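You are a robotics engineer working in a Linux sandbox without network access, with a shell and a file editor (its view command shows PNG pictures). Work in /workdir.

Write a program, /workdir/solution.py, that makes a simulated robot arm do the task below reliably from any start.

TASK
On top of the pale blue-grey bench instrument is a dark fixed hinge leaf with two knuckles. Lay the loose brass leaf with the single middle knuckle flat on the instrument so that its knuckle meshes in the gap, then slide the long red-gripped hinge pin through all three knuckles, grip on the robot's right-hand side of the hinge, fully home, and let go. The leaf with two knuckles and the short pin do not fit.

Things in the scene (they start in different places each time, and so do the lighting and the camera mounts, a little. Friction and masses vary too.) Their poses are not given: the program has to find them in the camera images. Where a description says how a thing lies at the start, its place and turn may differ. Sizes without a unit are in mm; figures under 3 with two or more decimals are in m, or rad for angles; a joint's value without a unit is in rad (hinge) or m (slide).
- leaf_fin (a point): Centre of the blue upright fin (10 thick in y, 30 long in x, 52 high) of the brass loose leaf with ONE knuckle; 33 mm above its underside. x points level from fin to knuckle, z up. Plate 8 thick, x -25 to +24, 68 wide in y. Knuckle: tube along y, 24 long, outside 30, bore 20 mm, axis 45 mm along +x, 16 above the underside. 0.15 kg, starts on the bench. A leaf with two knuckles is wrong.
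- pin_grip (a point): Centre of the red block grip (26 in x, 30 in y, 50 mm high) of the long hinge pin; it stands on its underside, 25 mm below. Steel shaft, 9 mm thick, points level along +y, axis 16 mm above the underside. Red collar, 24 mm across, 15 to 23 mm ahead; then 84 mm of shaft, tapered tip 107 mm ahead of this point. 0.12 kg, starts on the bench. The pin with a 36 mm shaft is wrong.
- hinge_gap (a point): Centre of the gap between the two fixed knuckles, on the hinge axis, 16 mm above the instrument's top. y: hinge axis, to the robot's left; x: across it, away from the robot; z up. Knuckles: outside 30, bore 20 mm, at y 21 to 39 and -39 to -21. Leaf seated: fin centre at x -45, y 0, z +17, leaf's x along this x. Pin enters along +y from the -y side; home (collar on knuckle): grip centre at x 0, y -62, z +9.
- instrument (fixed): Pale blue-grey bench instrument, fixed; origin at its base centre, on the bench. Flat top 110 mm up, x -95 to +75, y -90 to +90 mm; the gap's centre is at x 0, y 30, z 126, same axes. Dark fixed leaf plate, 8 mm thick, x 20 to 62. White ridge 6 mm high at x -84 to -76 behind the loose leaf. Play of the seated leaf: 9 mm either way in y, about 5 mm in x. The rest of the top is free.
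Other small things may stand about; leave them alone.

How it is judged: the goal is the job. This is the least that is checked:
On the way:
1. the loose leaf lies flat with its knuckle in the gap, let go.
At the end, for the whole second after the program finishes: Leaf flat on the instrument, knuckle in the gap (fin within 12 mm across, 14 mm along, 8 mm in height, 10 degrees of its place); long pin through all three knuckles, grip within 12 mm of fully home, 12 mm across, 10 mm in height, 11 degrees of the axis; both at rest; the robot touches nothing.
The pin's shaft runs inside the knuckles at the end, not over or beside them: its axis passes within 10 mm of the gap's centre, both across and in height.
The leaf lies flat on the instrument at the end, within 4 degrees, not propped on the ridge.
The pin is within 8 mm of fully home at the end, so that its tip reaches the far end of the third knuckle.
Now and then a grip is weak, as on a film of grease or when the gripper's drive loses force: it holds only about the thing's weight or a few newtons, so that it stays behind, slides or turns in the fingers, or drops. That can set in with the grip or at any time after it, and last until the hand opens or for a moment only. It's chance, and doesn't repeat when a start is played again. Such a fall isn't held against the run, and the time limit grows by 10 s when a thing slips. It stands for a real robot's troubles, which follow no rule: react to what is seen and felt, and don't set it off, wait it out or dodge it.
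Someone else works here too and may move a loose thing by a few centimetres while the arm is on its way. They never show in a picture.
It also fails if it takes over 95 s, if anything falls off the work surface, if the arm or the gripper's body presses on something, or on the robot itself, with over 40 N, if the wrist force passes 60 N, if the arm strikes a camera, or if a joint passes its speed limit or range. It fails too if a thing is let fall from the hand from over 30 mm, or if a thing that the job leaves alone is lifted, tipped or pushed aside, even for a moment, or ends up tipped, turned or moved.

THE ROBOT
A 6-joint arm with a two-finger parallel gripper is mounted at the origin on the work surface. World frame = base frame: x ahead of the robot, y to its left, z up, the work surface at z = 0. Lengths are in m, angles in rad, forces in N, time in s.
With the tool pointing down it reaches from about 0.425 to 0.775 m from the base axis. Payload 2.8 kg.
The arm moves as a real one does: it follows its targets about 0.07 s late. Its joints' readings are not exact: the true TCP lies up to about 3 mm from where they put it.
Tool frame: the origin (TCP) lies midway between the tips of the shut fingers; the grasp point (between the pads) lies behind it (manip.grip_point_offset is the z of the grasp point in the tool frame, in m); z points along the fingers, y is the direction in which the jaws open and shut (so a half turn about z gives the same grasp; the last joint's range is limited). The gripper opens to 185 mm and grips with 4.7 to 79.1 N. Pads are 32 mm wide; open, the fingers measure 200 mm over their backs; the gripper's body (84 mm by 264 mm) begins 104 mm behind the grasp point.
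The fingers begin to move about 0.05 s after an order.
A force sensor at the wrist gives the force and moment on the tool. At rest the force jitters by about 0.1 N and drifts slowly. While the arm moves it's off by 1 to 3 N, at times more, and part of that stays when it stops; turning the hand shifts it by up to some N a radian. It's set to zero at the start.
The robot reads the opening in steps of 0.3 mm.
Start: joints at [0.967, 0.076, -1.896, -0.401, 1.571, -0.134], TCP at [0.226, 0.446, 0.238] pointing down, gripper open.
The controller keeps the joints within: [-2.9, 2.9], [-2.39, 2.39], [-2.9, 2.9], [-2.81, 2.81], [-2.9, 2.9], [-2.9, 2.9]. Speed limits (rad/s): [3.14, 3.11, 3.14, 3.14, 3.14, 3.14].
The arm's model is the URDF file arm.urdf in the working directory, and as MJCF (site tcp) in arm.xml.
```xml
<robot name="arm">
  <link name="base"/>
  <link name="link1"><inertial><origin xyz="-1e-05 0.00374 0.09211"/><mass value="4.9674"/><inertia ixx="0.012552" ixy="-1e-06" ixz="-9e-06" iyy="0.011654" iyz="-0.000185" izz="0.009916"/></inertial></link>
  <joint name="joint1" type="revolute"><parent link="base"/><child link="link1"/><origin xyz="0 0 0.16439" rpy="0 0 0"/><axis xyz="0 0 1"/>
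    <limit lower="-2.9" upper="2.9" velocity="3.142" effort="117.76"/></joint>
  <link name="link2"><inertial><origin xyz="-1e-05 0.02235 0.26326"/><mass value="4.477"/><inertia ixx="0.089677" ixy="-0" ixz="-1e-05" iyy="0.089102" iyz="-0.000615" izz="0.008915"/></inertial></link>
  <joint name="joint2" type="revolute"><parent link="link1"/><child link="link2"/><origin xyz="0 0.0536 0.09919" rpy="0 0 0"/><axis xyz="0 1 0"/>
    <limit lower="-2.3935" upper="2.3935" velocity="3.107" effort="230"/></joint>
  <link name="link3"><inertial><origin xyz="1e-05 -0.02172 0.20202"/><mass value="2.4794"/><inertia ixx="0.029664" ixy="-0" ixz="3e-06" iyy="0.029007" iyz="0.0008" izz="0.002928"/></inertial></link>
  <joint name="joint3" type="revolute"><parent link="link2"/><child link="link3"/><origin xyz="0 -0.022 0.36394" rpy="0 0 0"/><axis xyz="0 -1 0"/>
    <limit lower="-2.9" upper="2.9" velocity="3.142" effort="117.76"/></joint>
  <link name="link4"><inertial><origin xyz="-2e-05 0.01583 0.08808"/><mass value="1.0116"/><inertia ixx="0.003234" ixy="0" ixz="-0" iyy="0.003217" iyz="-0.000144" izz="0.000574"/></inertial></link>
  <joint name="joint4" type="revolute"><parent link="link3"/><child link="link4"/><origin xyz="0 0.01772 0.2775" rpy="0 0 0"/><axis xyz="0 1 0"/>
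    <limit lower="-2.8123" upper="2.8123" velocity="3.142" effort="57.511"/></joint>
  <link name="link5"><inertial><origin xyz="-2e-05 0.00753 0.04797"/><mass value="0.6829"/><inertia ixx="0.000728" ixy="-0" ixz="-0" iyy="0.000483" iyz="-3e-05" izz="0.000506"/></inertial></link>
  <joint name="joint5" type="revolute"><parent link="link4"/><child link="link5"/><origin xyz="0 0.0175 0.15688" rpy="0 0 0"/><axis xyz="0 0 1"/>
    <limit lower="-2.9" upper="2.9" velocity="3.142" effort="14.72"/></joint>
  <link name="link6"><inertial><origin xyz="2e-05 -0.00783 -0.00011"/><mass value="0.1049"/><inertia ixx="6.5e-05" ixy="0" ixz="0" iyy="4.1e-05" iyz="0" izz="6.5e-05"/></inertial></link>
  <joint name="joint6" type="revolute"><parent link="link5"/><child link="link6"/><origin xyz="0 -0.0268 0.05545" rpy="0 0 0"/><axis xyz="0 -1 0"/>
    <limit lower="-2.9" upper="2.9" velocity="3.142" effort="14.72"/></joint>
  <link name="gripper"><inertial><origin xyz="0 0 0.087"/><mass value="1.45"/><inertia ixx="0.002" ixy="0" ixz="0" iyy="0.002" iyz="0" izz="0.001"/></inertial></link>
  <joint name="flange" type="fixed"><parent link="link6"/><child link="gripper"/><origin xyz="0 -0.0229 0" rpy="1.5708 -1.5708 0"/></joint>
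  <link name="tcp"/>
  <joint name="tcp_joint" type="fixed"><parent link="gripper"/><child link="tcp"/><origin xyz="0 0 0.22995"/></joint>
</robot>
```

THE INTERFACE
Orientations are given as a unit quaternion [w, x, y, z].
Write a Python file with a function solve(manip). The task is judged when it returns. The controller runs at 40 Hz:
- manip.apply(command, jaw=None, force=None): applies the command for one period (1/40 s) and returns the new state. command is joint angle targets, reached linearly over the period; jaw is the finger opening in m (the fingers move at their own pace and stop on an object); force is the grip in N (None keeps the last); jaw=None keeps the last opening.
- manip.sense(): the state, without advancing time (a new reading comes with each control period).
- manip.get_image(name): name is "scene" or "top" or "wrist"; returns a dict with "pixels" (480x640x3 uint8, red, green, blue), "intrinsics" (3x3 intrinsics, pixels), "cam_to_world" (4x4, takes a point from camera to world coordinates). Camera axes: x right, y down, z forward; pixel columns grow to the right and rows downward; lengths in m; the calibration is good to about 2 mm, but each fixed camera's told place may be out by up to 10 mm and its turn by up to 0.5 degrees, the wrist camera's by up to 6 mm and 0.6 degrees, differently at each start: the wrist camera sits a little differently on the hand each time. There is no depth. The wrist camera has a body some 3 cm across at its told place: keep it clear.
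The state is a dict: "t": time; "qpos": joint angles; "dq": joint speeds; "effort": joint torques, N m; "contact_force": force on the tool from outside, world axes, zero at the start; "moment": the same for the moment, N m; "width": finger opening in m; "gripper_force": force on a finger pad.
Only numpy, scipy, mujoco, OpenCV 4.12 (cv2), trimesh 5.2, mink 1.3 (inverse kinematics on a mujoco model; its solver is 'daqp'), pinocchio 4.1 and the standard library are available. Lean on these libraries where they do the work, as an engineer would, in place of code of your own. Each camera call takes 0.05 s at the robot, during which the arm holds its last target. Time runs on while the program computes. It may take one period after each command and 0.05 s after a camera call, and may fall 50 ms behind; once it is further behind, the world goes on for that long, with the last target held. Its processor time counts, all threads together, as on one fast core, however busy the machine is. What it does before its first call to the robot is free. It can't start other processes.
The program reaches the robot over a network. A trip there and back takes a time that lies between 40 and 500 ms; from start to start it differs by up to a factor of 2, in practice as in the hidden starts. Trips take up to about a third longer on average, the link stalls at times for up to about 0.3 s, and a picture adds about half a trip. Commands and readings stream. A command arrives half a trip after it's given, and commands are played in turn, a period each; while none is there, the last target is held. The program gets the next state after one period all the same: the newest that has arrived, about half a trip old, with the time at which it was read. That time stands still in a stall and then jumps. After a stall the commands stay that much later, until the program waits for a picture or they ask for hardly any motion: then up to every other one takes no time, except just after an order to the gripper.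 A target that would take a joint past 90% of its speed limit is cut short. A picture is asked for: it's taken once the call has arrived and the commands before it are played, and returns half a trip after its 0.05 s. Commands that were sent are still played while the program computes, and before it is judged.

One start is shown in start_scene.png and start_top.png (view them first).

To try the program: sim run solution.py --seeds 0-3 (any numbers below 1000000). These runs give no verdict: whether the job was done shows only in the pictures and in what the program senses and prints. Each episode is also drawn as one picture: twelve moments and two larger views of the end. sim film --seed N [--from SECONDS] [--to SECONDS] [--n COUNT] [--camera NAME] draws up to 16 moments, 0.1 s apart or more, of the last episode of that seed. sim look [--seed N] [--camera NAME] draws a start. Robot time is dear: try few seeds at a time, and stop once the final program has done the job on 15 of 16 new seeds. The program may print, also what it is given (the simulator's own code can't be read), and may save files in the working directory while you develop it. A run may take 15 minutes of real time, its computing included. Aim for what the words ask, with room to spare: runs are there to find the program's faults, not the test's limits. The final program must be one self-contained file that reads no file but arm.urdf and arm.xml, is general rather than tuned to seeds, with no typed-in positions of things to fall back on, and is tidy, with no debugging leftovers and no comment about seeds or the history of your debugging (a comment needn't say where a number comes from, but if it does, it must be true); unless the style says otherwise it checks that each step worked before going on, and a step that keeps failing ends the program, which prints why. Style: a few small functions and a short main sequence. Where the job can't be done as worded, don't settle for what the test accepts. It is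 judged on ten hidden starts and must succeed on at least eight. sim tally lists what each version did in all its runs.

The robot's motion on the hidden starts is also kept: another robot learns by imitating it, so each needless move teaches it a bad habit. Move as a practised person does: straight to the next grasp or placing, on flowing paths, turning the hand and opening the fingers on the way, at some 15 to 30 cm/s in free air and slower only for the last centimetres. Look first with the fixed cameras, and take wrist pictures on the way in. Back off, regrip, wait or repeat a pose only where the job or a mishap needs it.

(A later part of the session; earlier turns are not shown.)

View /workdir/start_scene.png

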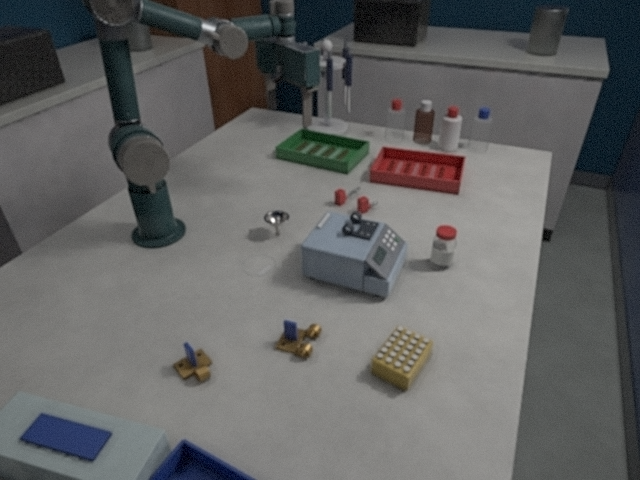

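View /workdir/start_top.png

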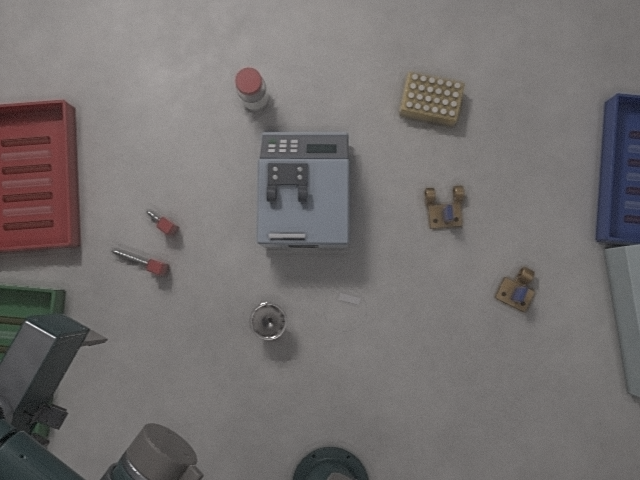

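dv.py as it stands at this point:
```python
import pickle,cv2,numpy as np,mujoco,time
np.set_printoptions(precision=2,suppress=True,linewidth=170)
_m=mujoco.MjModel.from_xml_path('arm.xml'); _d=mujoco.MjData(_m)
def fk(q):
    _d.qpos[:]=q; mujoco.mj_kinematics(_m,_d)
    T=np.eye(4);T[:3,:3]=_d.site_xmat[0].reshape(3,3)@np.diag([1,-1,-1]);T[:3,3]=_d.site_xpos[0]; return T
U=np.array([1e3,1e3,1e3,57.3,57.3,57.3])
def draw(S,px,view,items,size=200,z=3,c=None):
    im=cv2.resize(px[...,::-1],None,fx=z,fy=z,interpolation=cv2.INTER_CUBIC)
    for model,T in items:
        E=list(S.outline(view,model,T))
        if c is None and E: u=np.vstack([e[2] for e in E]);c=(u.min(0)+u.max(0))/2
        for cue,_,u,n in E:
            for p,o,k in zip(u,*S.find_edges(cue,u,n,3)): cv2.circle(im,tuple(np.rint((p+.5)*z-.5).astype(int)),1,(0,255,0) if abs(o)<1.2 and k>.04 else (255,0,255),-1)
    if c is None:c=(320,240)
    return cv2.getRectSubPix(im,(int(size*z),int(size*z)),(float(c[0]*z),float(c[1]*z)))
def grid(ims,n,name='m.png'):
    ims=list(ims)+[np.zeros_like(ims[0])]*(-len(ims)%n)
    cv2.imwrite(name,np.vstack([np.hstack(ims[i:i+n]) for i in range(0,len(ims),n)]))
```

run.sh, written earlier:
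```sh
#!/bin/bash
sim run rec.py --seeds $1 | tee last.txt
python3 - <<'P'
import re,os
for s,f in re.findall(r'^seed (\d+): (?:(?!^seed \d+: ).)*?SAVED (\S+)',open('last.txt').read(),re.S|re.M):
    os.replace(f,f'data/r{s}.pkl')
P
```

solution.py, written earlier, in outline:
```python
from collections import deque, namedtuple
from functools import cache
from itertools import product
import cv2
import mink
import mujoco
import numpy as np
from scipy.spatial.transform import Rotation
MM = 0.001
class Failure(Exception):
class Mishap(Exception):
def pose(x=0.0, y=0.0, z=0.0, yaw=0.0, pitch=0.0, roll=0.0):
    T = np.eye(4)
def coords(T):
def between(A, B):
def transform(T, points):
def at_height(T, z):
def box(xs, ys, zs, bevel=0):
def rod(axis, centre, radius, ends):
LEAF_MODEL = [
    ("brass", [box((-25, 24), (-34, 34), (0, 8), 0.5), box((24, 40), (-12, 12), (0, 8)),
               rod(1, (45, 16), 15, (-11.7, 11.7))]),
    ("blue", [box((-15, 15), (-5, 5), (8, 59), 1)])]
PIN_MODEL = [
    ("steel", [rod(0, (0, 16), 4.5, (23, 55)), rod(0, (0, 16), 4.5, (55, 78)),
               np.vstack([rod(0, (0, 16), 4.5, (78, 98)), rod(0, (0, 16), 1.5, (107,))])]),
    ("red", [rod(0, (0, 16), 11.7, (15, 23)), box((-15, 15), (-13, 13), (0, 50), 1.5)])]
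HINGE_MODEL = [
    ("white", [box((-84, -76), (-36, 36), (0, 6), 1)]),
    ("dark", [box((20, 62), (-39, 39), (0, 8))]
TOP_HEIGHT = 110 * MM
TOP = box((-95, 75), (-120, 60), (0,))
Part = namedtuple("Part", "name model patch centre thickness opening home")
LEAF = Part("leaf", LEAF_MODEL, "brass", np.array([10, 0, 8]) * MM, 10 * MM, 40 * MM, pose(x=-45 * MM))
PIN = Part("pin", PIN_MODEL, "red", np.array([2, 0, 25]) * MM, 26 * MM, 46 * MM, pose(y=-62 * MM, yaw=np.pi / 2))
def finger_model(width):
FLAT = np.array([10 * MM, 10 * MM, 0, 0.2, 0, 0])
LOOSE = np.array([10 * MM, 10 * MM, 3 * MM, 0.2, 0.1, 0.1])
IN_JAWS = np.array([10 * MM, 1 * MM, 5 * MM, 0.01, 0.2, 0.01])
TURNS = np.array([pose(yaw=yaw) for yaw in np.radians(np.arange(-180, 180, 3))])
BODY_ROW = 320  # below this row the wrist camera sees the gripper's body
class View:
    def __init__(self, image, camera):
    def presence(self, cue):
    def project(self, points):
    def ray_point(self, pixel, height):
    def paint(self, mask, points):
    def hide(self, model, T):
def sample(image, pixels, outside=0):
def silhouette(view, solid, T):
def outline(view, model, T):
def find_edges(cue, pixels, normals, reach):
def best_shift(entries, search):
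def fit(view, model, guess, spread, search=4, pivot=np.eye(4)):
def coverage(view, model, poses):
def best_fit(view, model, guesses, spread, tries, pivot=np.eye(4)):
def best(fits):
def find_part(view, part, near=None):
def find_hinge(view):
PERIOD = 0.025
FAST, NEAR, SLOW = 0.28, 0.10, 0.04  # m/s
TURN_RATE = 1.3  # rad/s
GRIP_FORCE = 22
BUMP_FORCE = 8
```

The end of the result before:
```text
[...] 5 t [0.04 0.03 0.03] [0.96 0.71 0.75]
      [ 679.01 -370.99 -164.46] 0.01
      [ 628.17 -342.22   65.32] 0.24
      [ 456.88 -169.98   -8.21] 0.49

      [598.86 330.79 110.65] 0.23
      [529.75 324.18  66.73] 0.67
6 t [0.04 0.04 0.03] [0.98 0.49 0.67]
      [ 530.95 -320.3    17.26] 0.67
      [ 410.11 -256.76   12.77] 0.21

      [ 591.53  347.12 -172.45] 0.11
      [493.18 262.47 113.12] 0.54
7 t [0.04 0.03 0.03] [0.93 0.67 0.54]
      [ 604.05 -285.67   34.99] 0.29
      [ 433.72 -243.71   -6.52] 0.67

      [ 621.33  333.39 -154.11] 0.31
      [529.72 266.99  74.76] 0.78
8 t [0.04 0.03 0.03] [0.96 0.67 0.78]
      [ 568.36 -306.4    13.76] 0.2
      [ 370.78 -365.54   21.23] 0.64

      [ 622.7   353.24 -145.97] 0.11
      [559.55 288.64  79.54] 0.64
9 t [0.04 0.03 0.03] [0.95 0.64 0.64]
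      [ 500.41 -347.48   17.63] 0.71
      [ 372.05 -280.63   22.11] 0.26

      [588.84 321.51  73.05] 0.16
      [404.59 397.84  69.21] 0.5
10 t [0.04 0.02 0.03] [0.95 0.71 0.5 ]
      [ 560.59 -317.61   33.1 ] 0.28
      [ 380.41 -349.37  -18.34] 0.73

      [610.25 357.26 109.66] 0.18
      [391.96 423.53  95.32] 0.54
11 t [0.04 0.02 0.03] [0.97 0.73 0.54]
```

```bash
cd /workdir; ./run.sh 1-2
```

```text
seed 1: ran (21.44 s, 0.09 s of it while the program computed)
  peaks (forces smoothed over 0.04 s; joint_speed as a share of its limit): {'wrist_N': 6.78, 'joint_speed': 0.26}
  printed:
    hinge [582.7 118.4 110.   11.7   0.    0. ] [0.94 0.67 0.75]
    hover leaf [  9.8 -13.4  -0.    0.4   0.    0. ] [0.8]
      6dof [-0.5 -0.6 -3.9 -0.   0.7 -0.8] []
      kin [  0.9  -0.3 -25.5  -0.   -0.1  -0. ] [ 1.    9.84 21.98]
      seen [  0.5  -0.3 -27.   -0.3   1.6  -0.4] [1.]
      carried [  0.6  -0.2 -27.   -0.3   1.8  -0.4] [ 1.   21.98]
    hinge B [  5.2 -12.7   0.   -0.8   0.    0. ] [0.89]
      at seat [-0.5  0.2 -1.4  0.   0.1  0. ] [ 1.   -2.92  0.36  5.78]
    hinge C [-0.3  0.   0.   0.3  0.   0. ] [0.53]
    LEAF [-0.4  0.1 -1.4 -0.5  1.5 -0.8] [0.89]
    hover pin [-8.1 -9.1  0.   2.1  0.   0. ] [0.71]
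      6dof [-5.3 -0.8 -2.8 -0.2  5.7 -1.2] []
      kin [  1.3  -1.4 -24.3  -0.   -0.2  -0.2] [ 1.   26.16 21.88]
      seen [  0.7   0.5 -21.7  -1.    2.9   0. ] [0.88]
      carried [ -0.9   0.3 -22.5  -1.1   4.7   0. ] [ 0.86 21.88]
    hinge E [ 1.1 -0.   0.  -0.4  0.   0. ] [0.83]
      at home [ 0.2  0.5  0.8 -0.   0.  -0. ] [ 1.    0.77 -4.41 -0.56]
    hinge F [-0.5 -0.8  0.   0.5  0.   0. ] [0.73]
    PIN [-7.1 -1.  -8.4  1.5  7.1 -0.8] [0.99]
    LEAF [ 0.8  0.7 -2.9 -0.5 -0.5 -0.6] [0.91]
    SAVED data/new_3592764.pkl t=20.0
seed 2: ran (23.51 s, 0.17 s of it while the program computed)
  peaks (forces smoothed over 0.04 s; joint_speed as a share of its limit): {'wrist_N': 5.09, 'joint_speed': 0.33}; upsets: ['leaf was moved 19 mm at 3.5 s']
  printed:
    hinge [599.   61.6 110.  -10.1   0.    0. ] [0.94 0.65 0.5 ]
    hover leaf [10.1 -5.   0.   0.6  0.   0. ] [0.77]
      6dof [-0.5 -0.2 -3.7 -0.5  0.7 -0.6] []
      kin [  0.9  -0.  -25.7  -0.   -0.1  -0. ] [ 1.    9.84 22.  ]
      seen [  0.9   0.2 -26.2  -0.4   0.1  -0.4] [1.]
      carried [  0.7   0.1 -26.1  -0.3   1.1  -0.3] [ 1. 22.]
    hinge B [-10.1  -2.4   0.   -0.1   0.    0. ] [0.77]
      at seat [-0.7 -0.2 -1.5 -0.   0.1 -0. ] [ 1.   -0.62  0.06 -1.52]
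    hinge C [ 0.3 -0.2  0.   0.5  0.   0. ] [0.45]
    LEAF [-1.3  0.4 -1.5 -0.9  0.4 -0.7] [0.73]
    hover pin [ 2.2  9.8  0.  -5.   0.   0. ] [0.53]
      6dof [-3.8 -1.1 -0.1  0.1  5.  -1.5] []
      kin [  0.2  -1.6 -24.9  -0.   -0.   -0.2] [ 1.  25.9 22. ]
      seen [ -1.3   6.  -31.9  -0.5 -10.6   0.4] [0.53]
      carried [ -3.8   0.3 -25.2  -0.6   5.8   0.1] [ 0.77 22.  ]
    hinge E [ 0.4 -0.2  0.  -0.1  0.   0. ] [0.8]
      at home [ 0.6 -0.8  0.9 -0.  -0.  -0. ] [ 1.    0.35  0.5  -1.17]
    hinge F [-0.2 -0.3  0.  -0.1  0.   0. ] [0.72]
    PIN [-7.  -2.7 -2.1  1.6  6.5 -3.2] [0.99]
    LEAF [-0.1 -0.  -2.7 -0.1 -0.4 -0.4] [0.94]
    SAVED data/new_3742124.pkl t=22.1
seed 1 drawn, picture: /workdir/pics/film_16_1.png
seed 2 drawn, picture: /workdir/pics/film_16_2.png
2 run
```

View /workdir/pics/film_16_1.png

```bash
cd /workdir; cat > show.py <<'E'
import sys
from dv import *
ims=[]
for s in sys.argv[1:]:
    I,L=pickle.load(open(f'data/r{s}.pkl','rb'))
    ims+=[cv2.resize(i['pixels'][0:340,180:520,::-1],(480,480),interpolation=cv2.INTER_CUBIC) for i in I[2:]]
grid(ims,4)
E
python3 show.py 1 2
```

View /workdir/m.png

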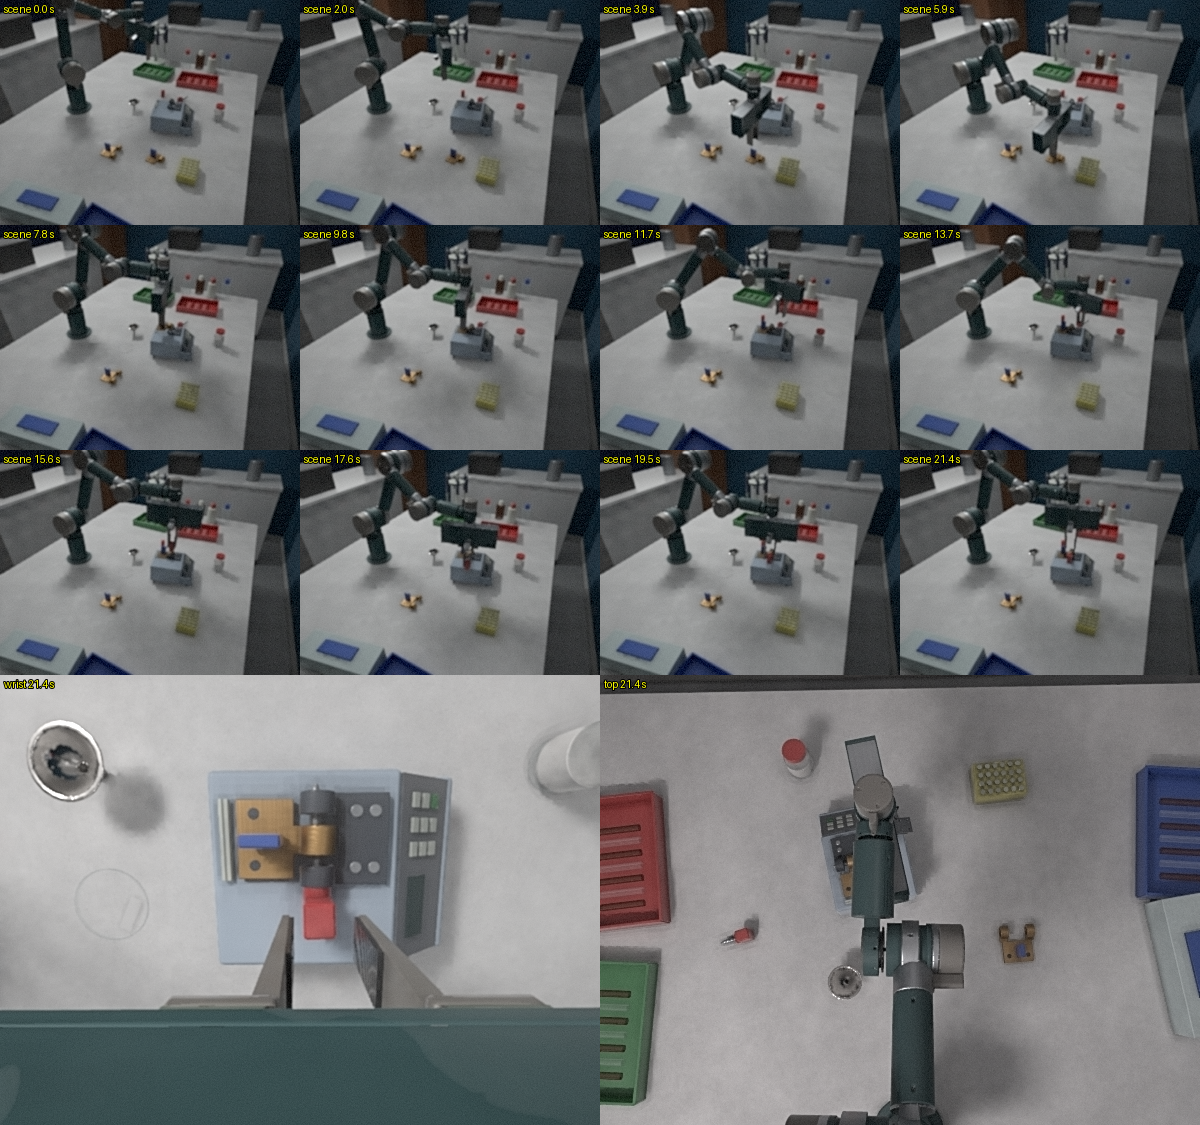

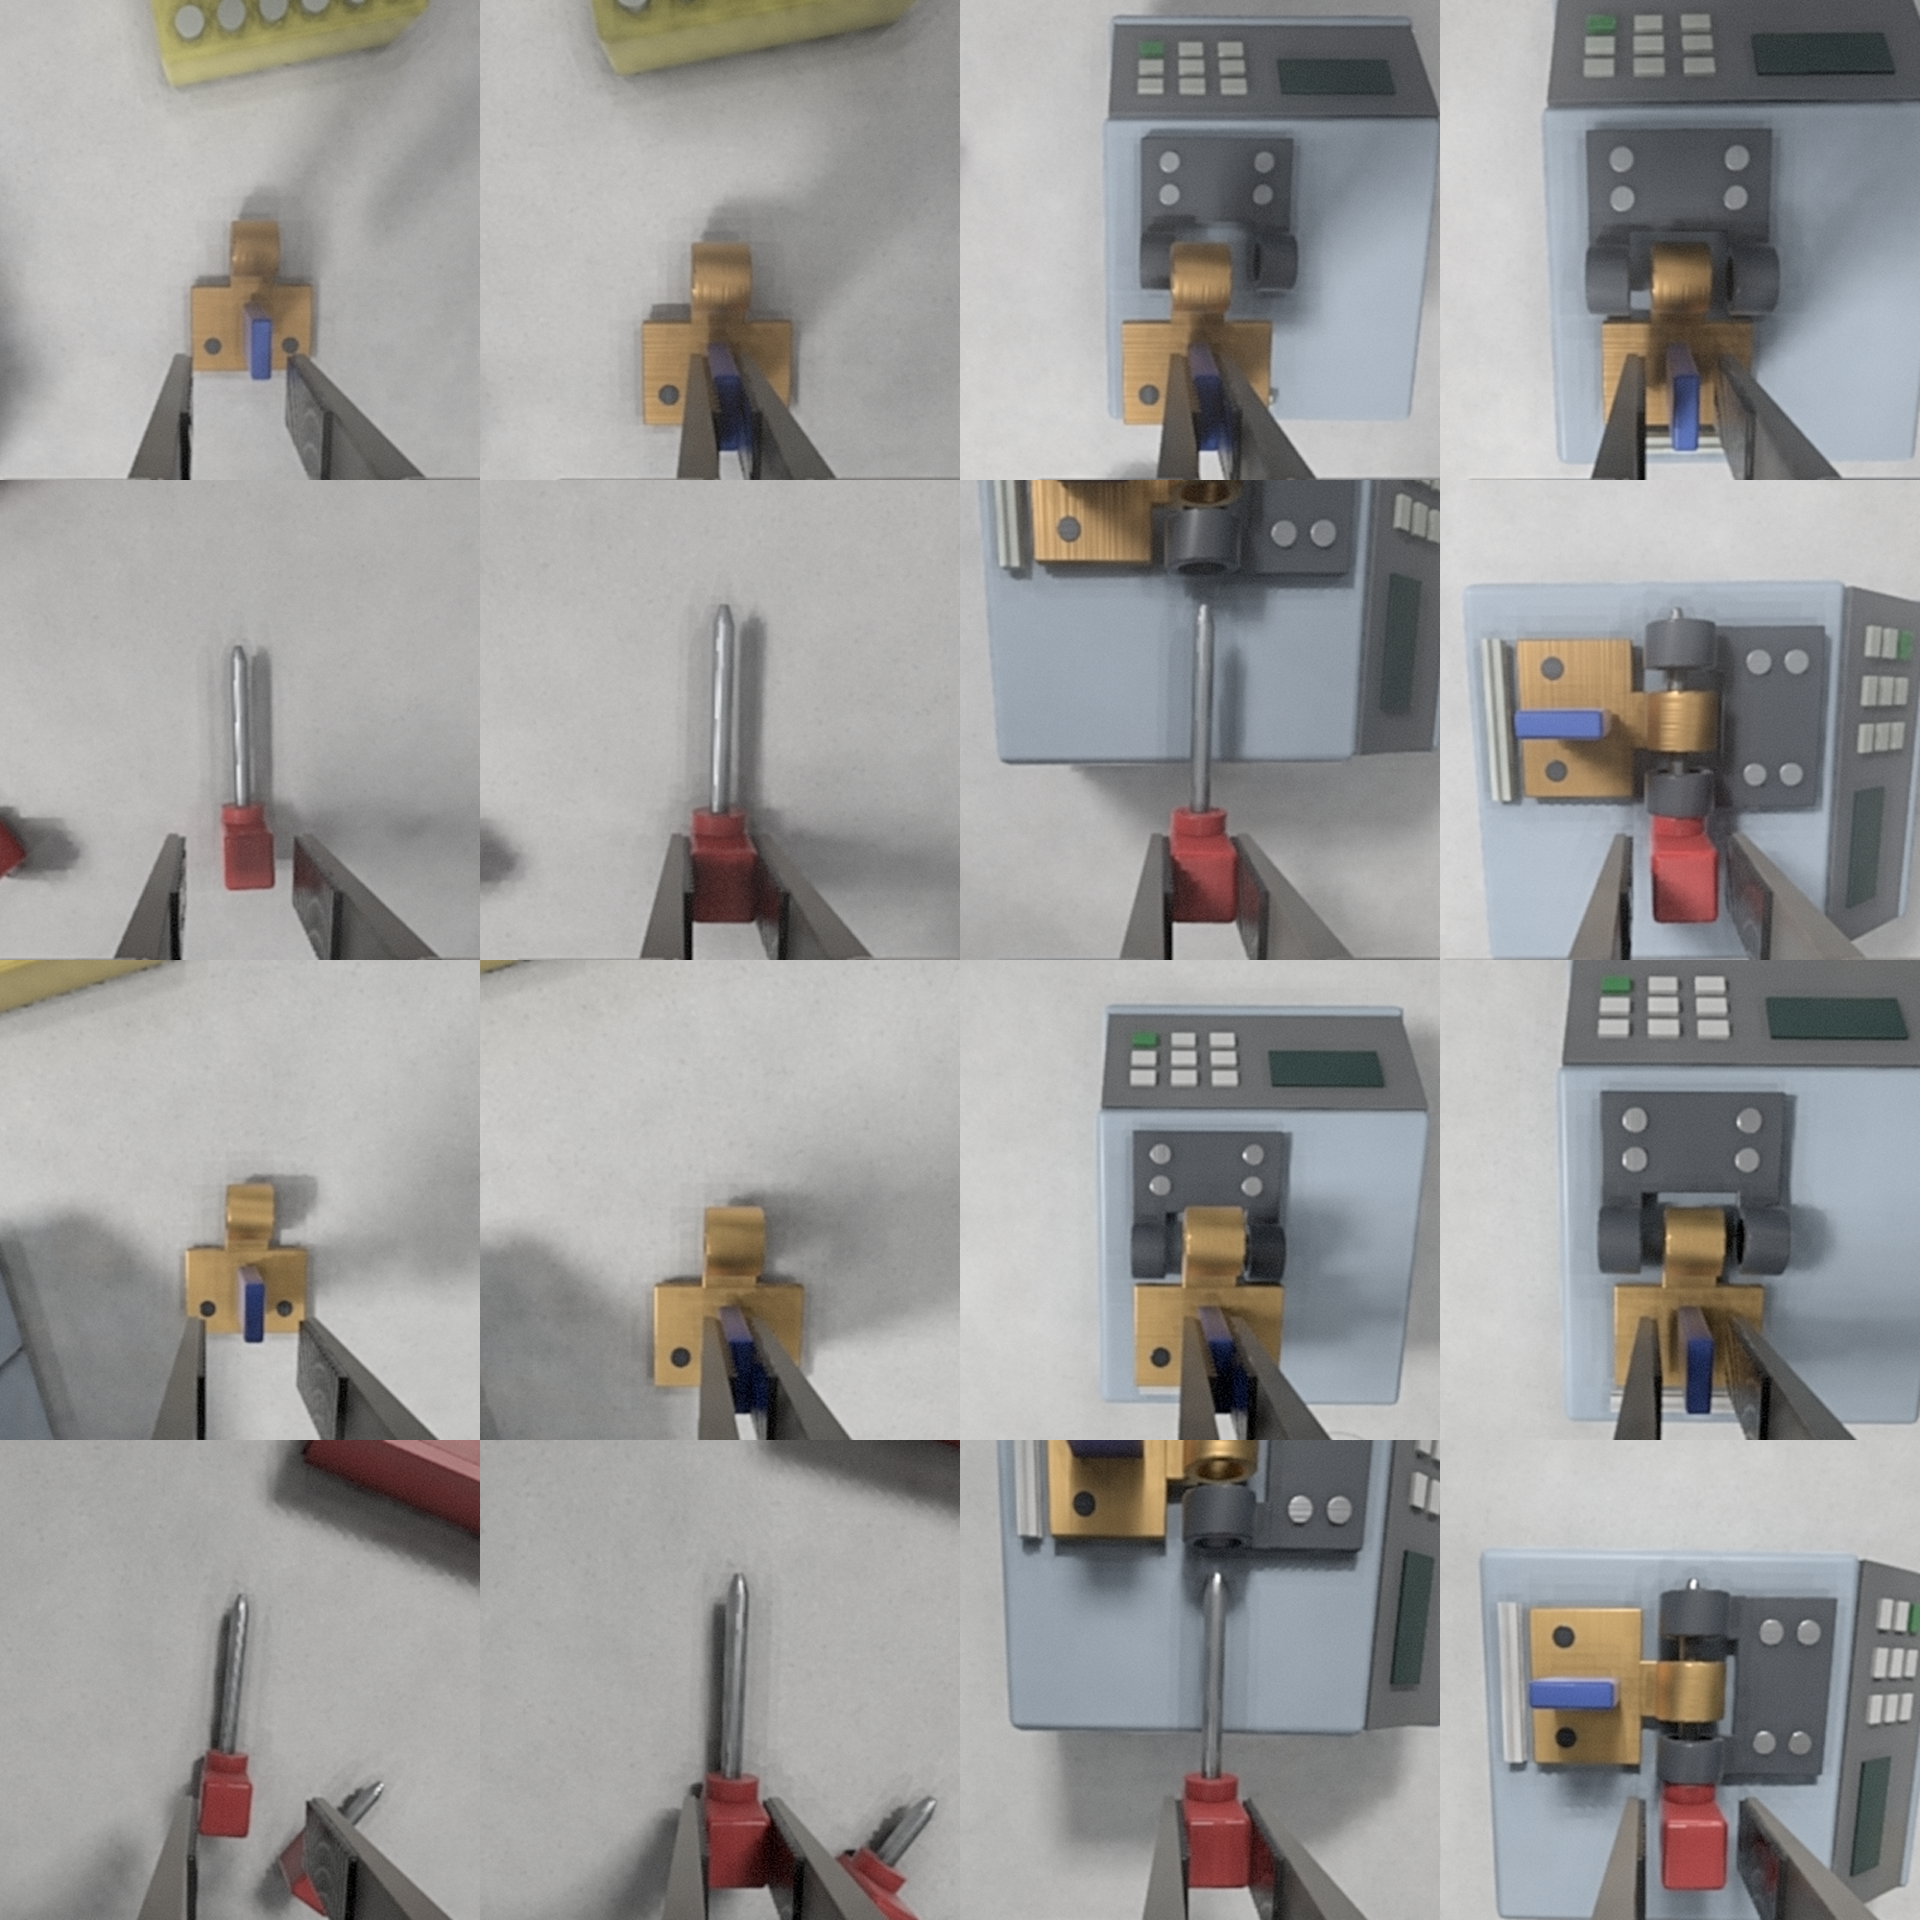

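```bash
cd /workdir; cat >> dv.py <<'E'
def views(S,seed):
    I,L=pickle.load(open(f'data/r{seed}.pkl','rb'))
    class M:
        def sense(s): return s.cur['s']
        def get_image(s,n): return s.cur
        def apply(s,*a,**k): return s.cur['s']
    m=M();m.cur=I[0];r=S.Robot(m);r.calibrate();out=[]
    for i in I[1:]:
        if i['name']!='wrist': continue
        m.cur=i;v,h=r.wrist_view();out.append((v,h,i['pixels']))
    return out
E
cat > t3.py <<'E'
from dv import *
import solution as S
from solution import *
ims=[]
for seed in (1,2):
    V=views(S,seed)
    v,h,px=V[4];T,_=find_part(v,PIN,h);ims.append(draw(S,px,v,[(PIN_MODEL,T)],size=96,z=5,c=v.project(T[:3,3])+(0,5)))
    held=between(V[5][1],T);held[1,3]=0;held[:3,:3]=np.eye(3)
    for k in (5,6,7):
        v,h,px=V[k];T=h@held;ims.append(draw(S,px,v,[(PIN_MODEL,T)],size=96,z=5,c=v.project(T[:3,3])+(0,5)))
    for k in (5,6):
        v,h,px=V[k];T=h@held;ims.append(draw(S,px,v,[(PIN_MODEL,T)],size=96,z=5,c=v.project(T[:3,3]+T[:3,0]*.1)))
    for k in (3,7):
        v,h,px=V[k];G=V[3][1]@pose(.045,0,-.026);G,_=fit(v,HINGE_MODEL,at_height(G,.11),FLAT,10);ims.append(draw(S,px,v,[(HINGE_MODEL,G)],size=160,z=3,c=v.project(G[:3,3]+G[:3,0]*.025)))
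grid(ims,4)
E
python3 t3.py
```

View /workdir/m.png

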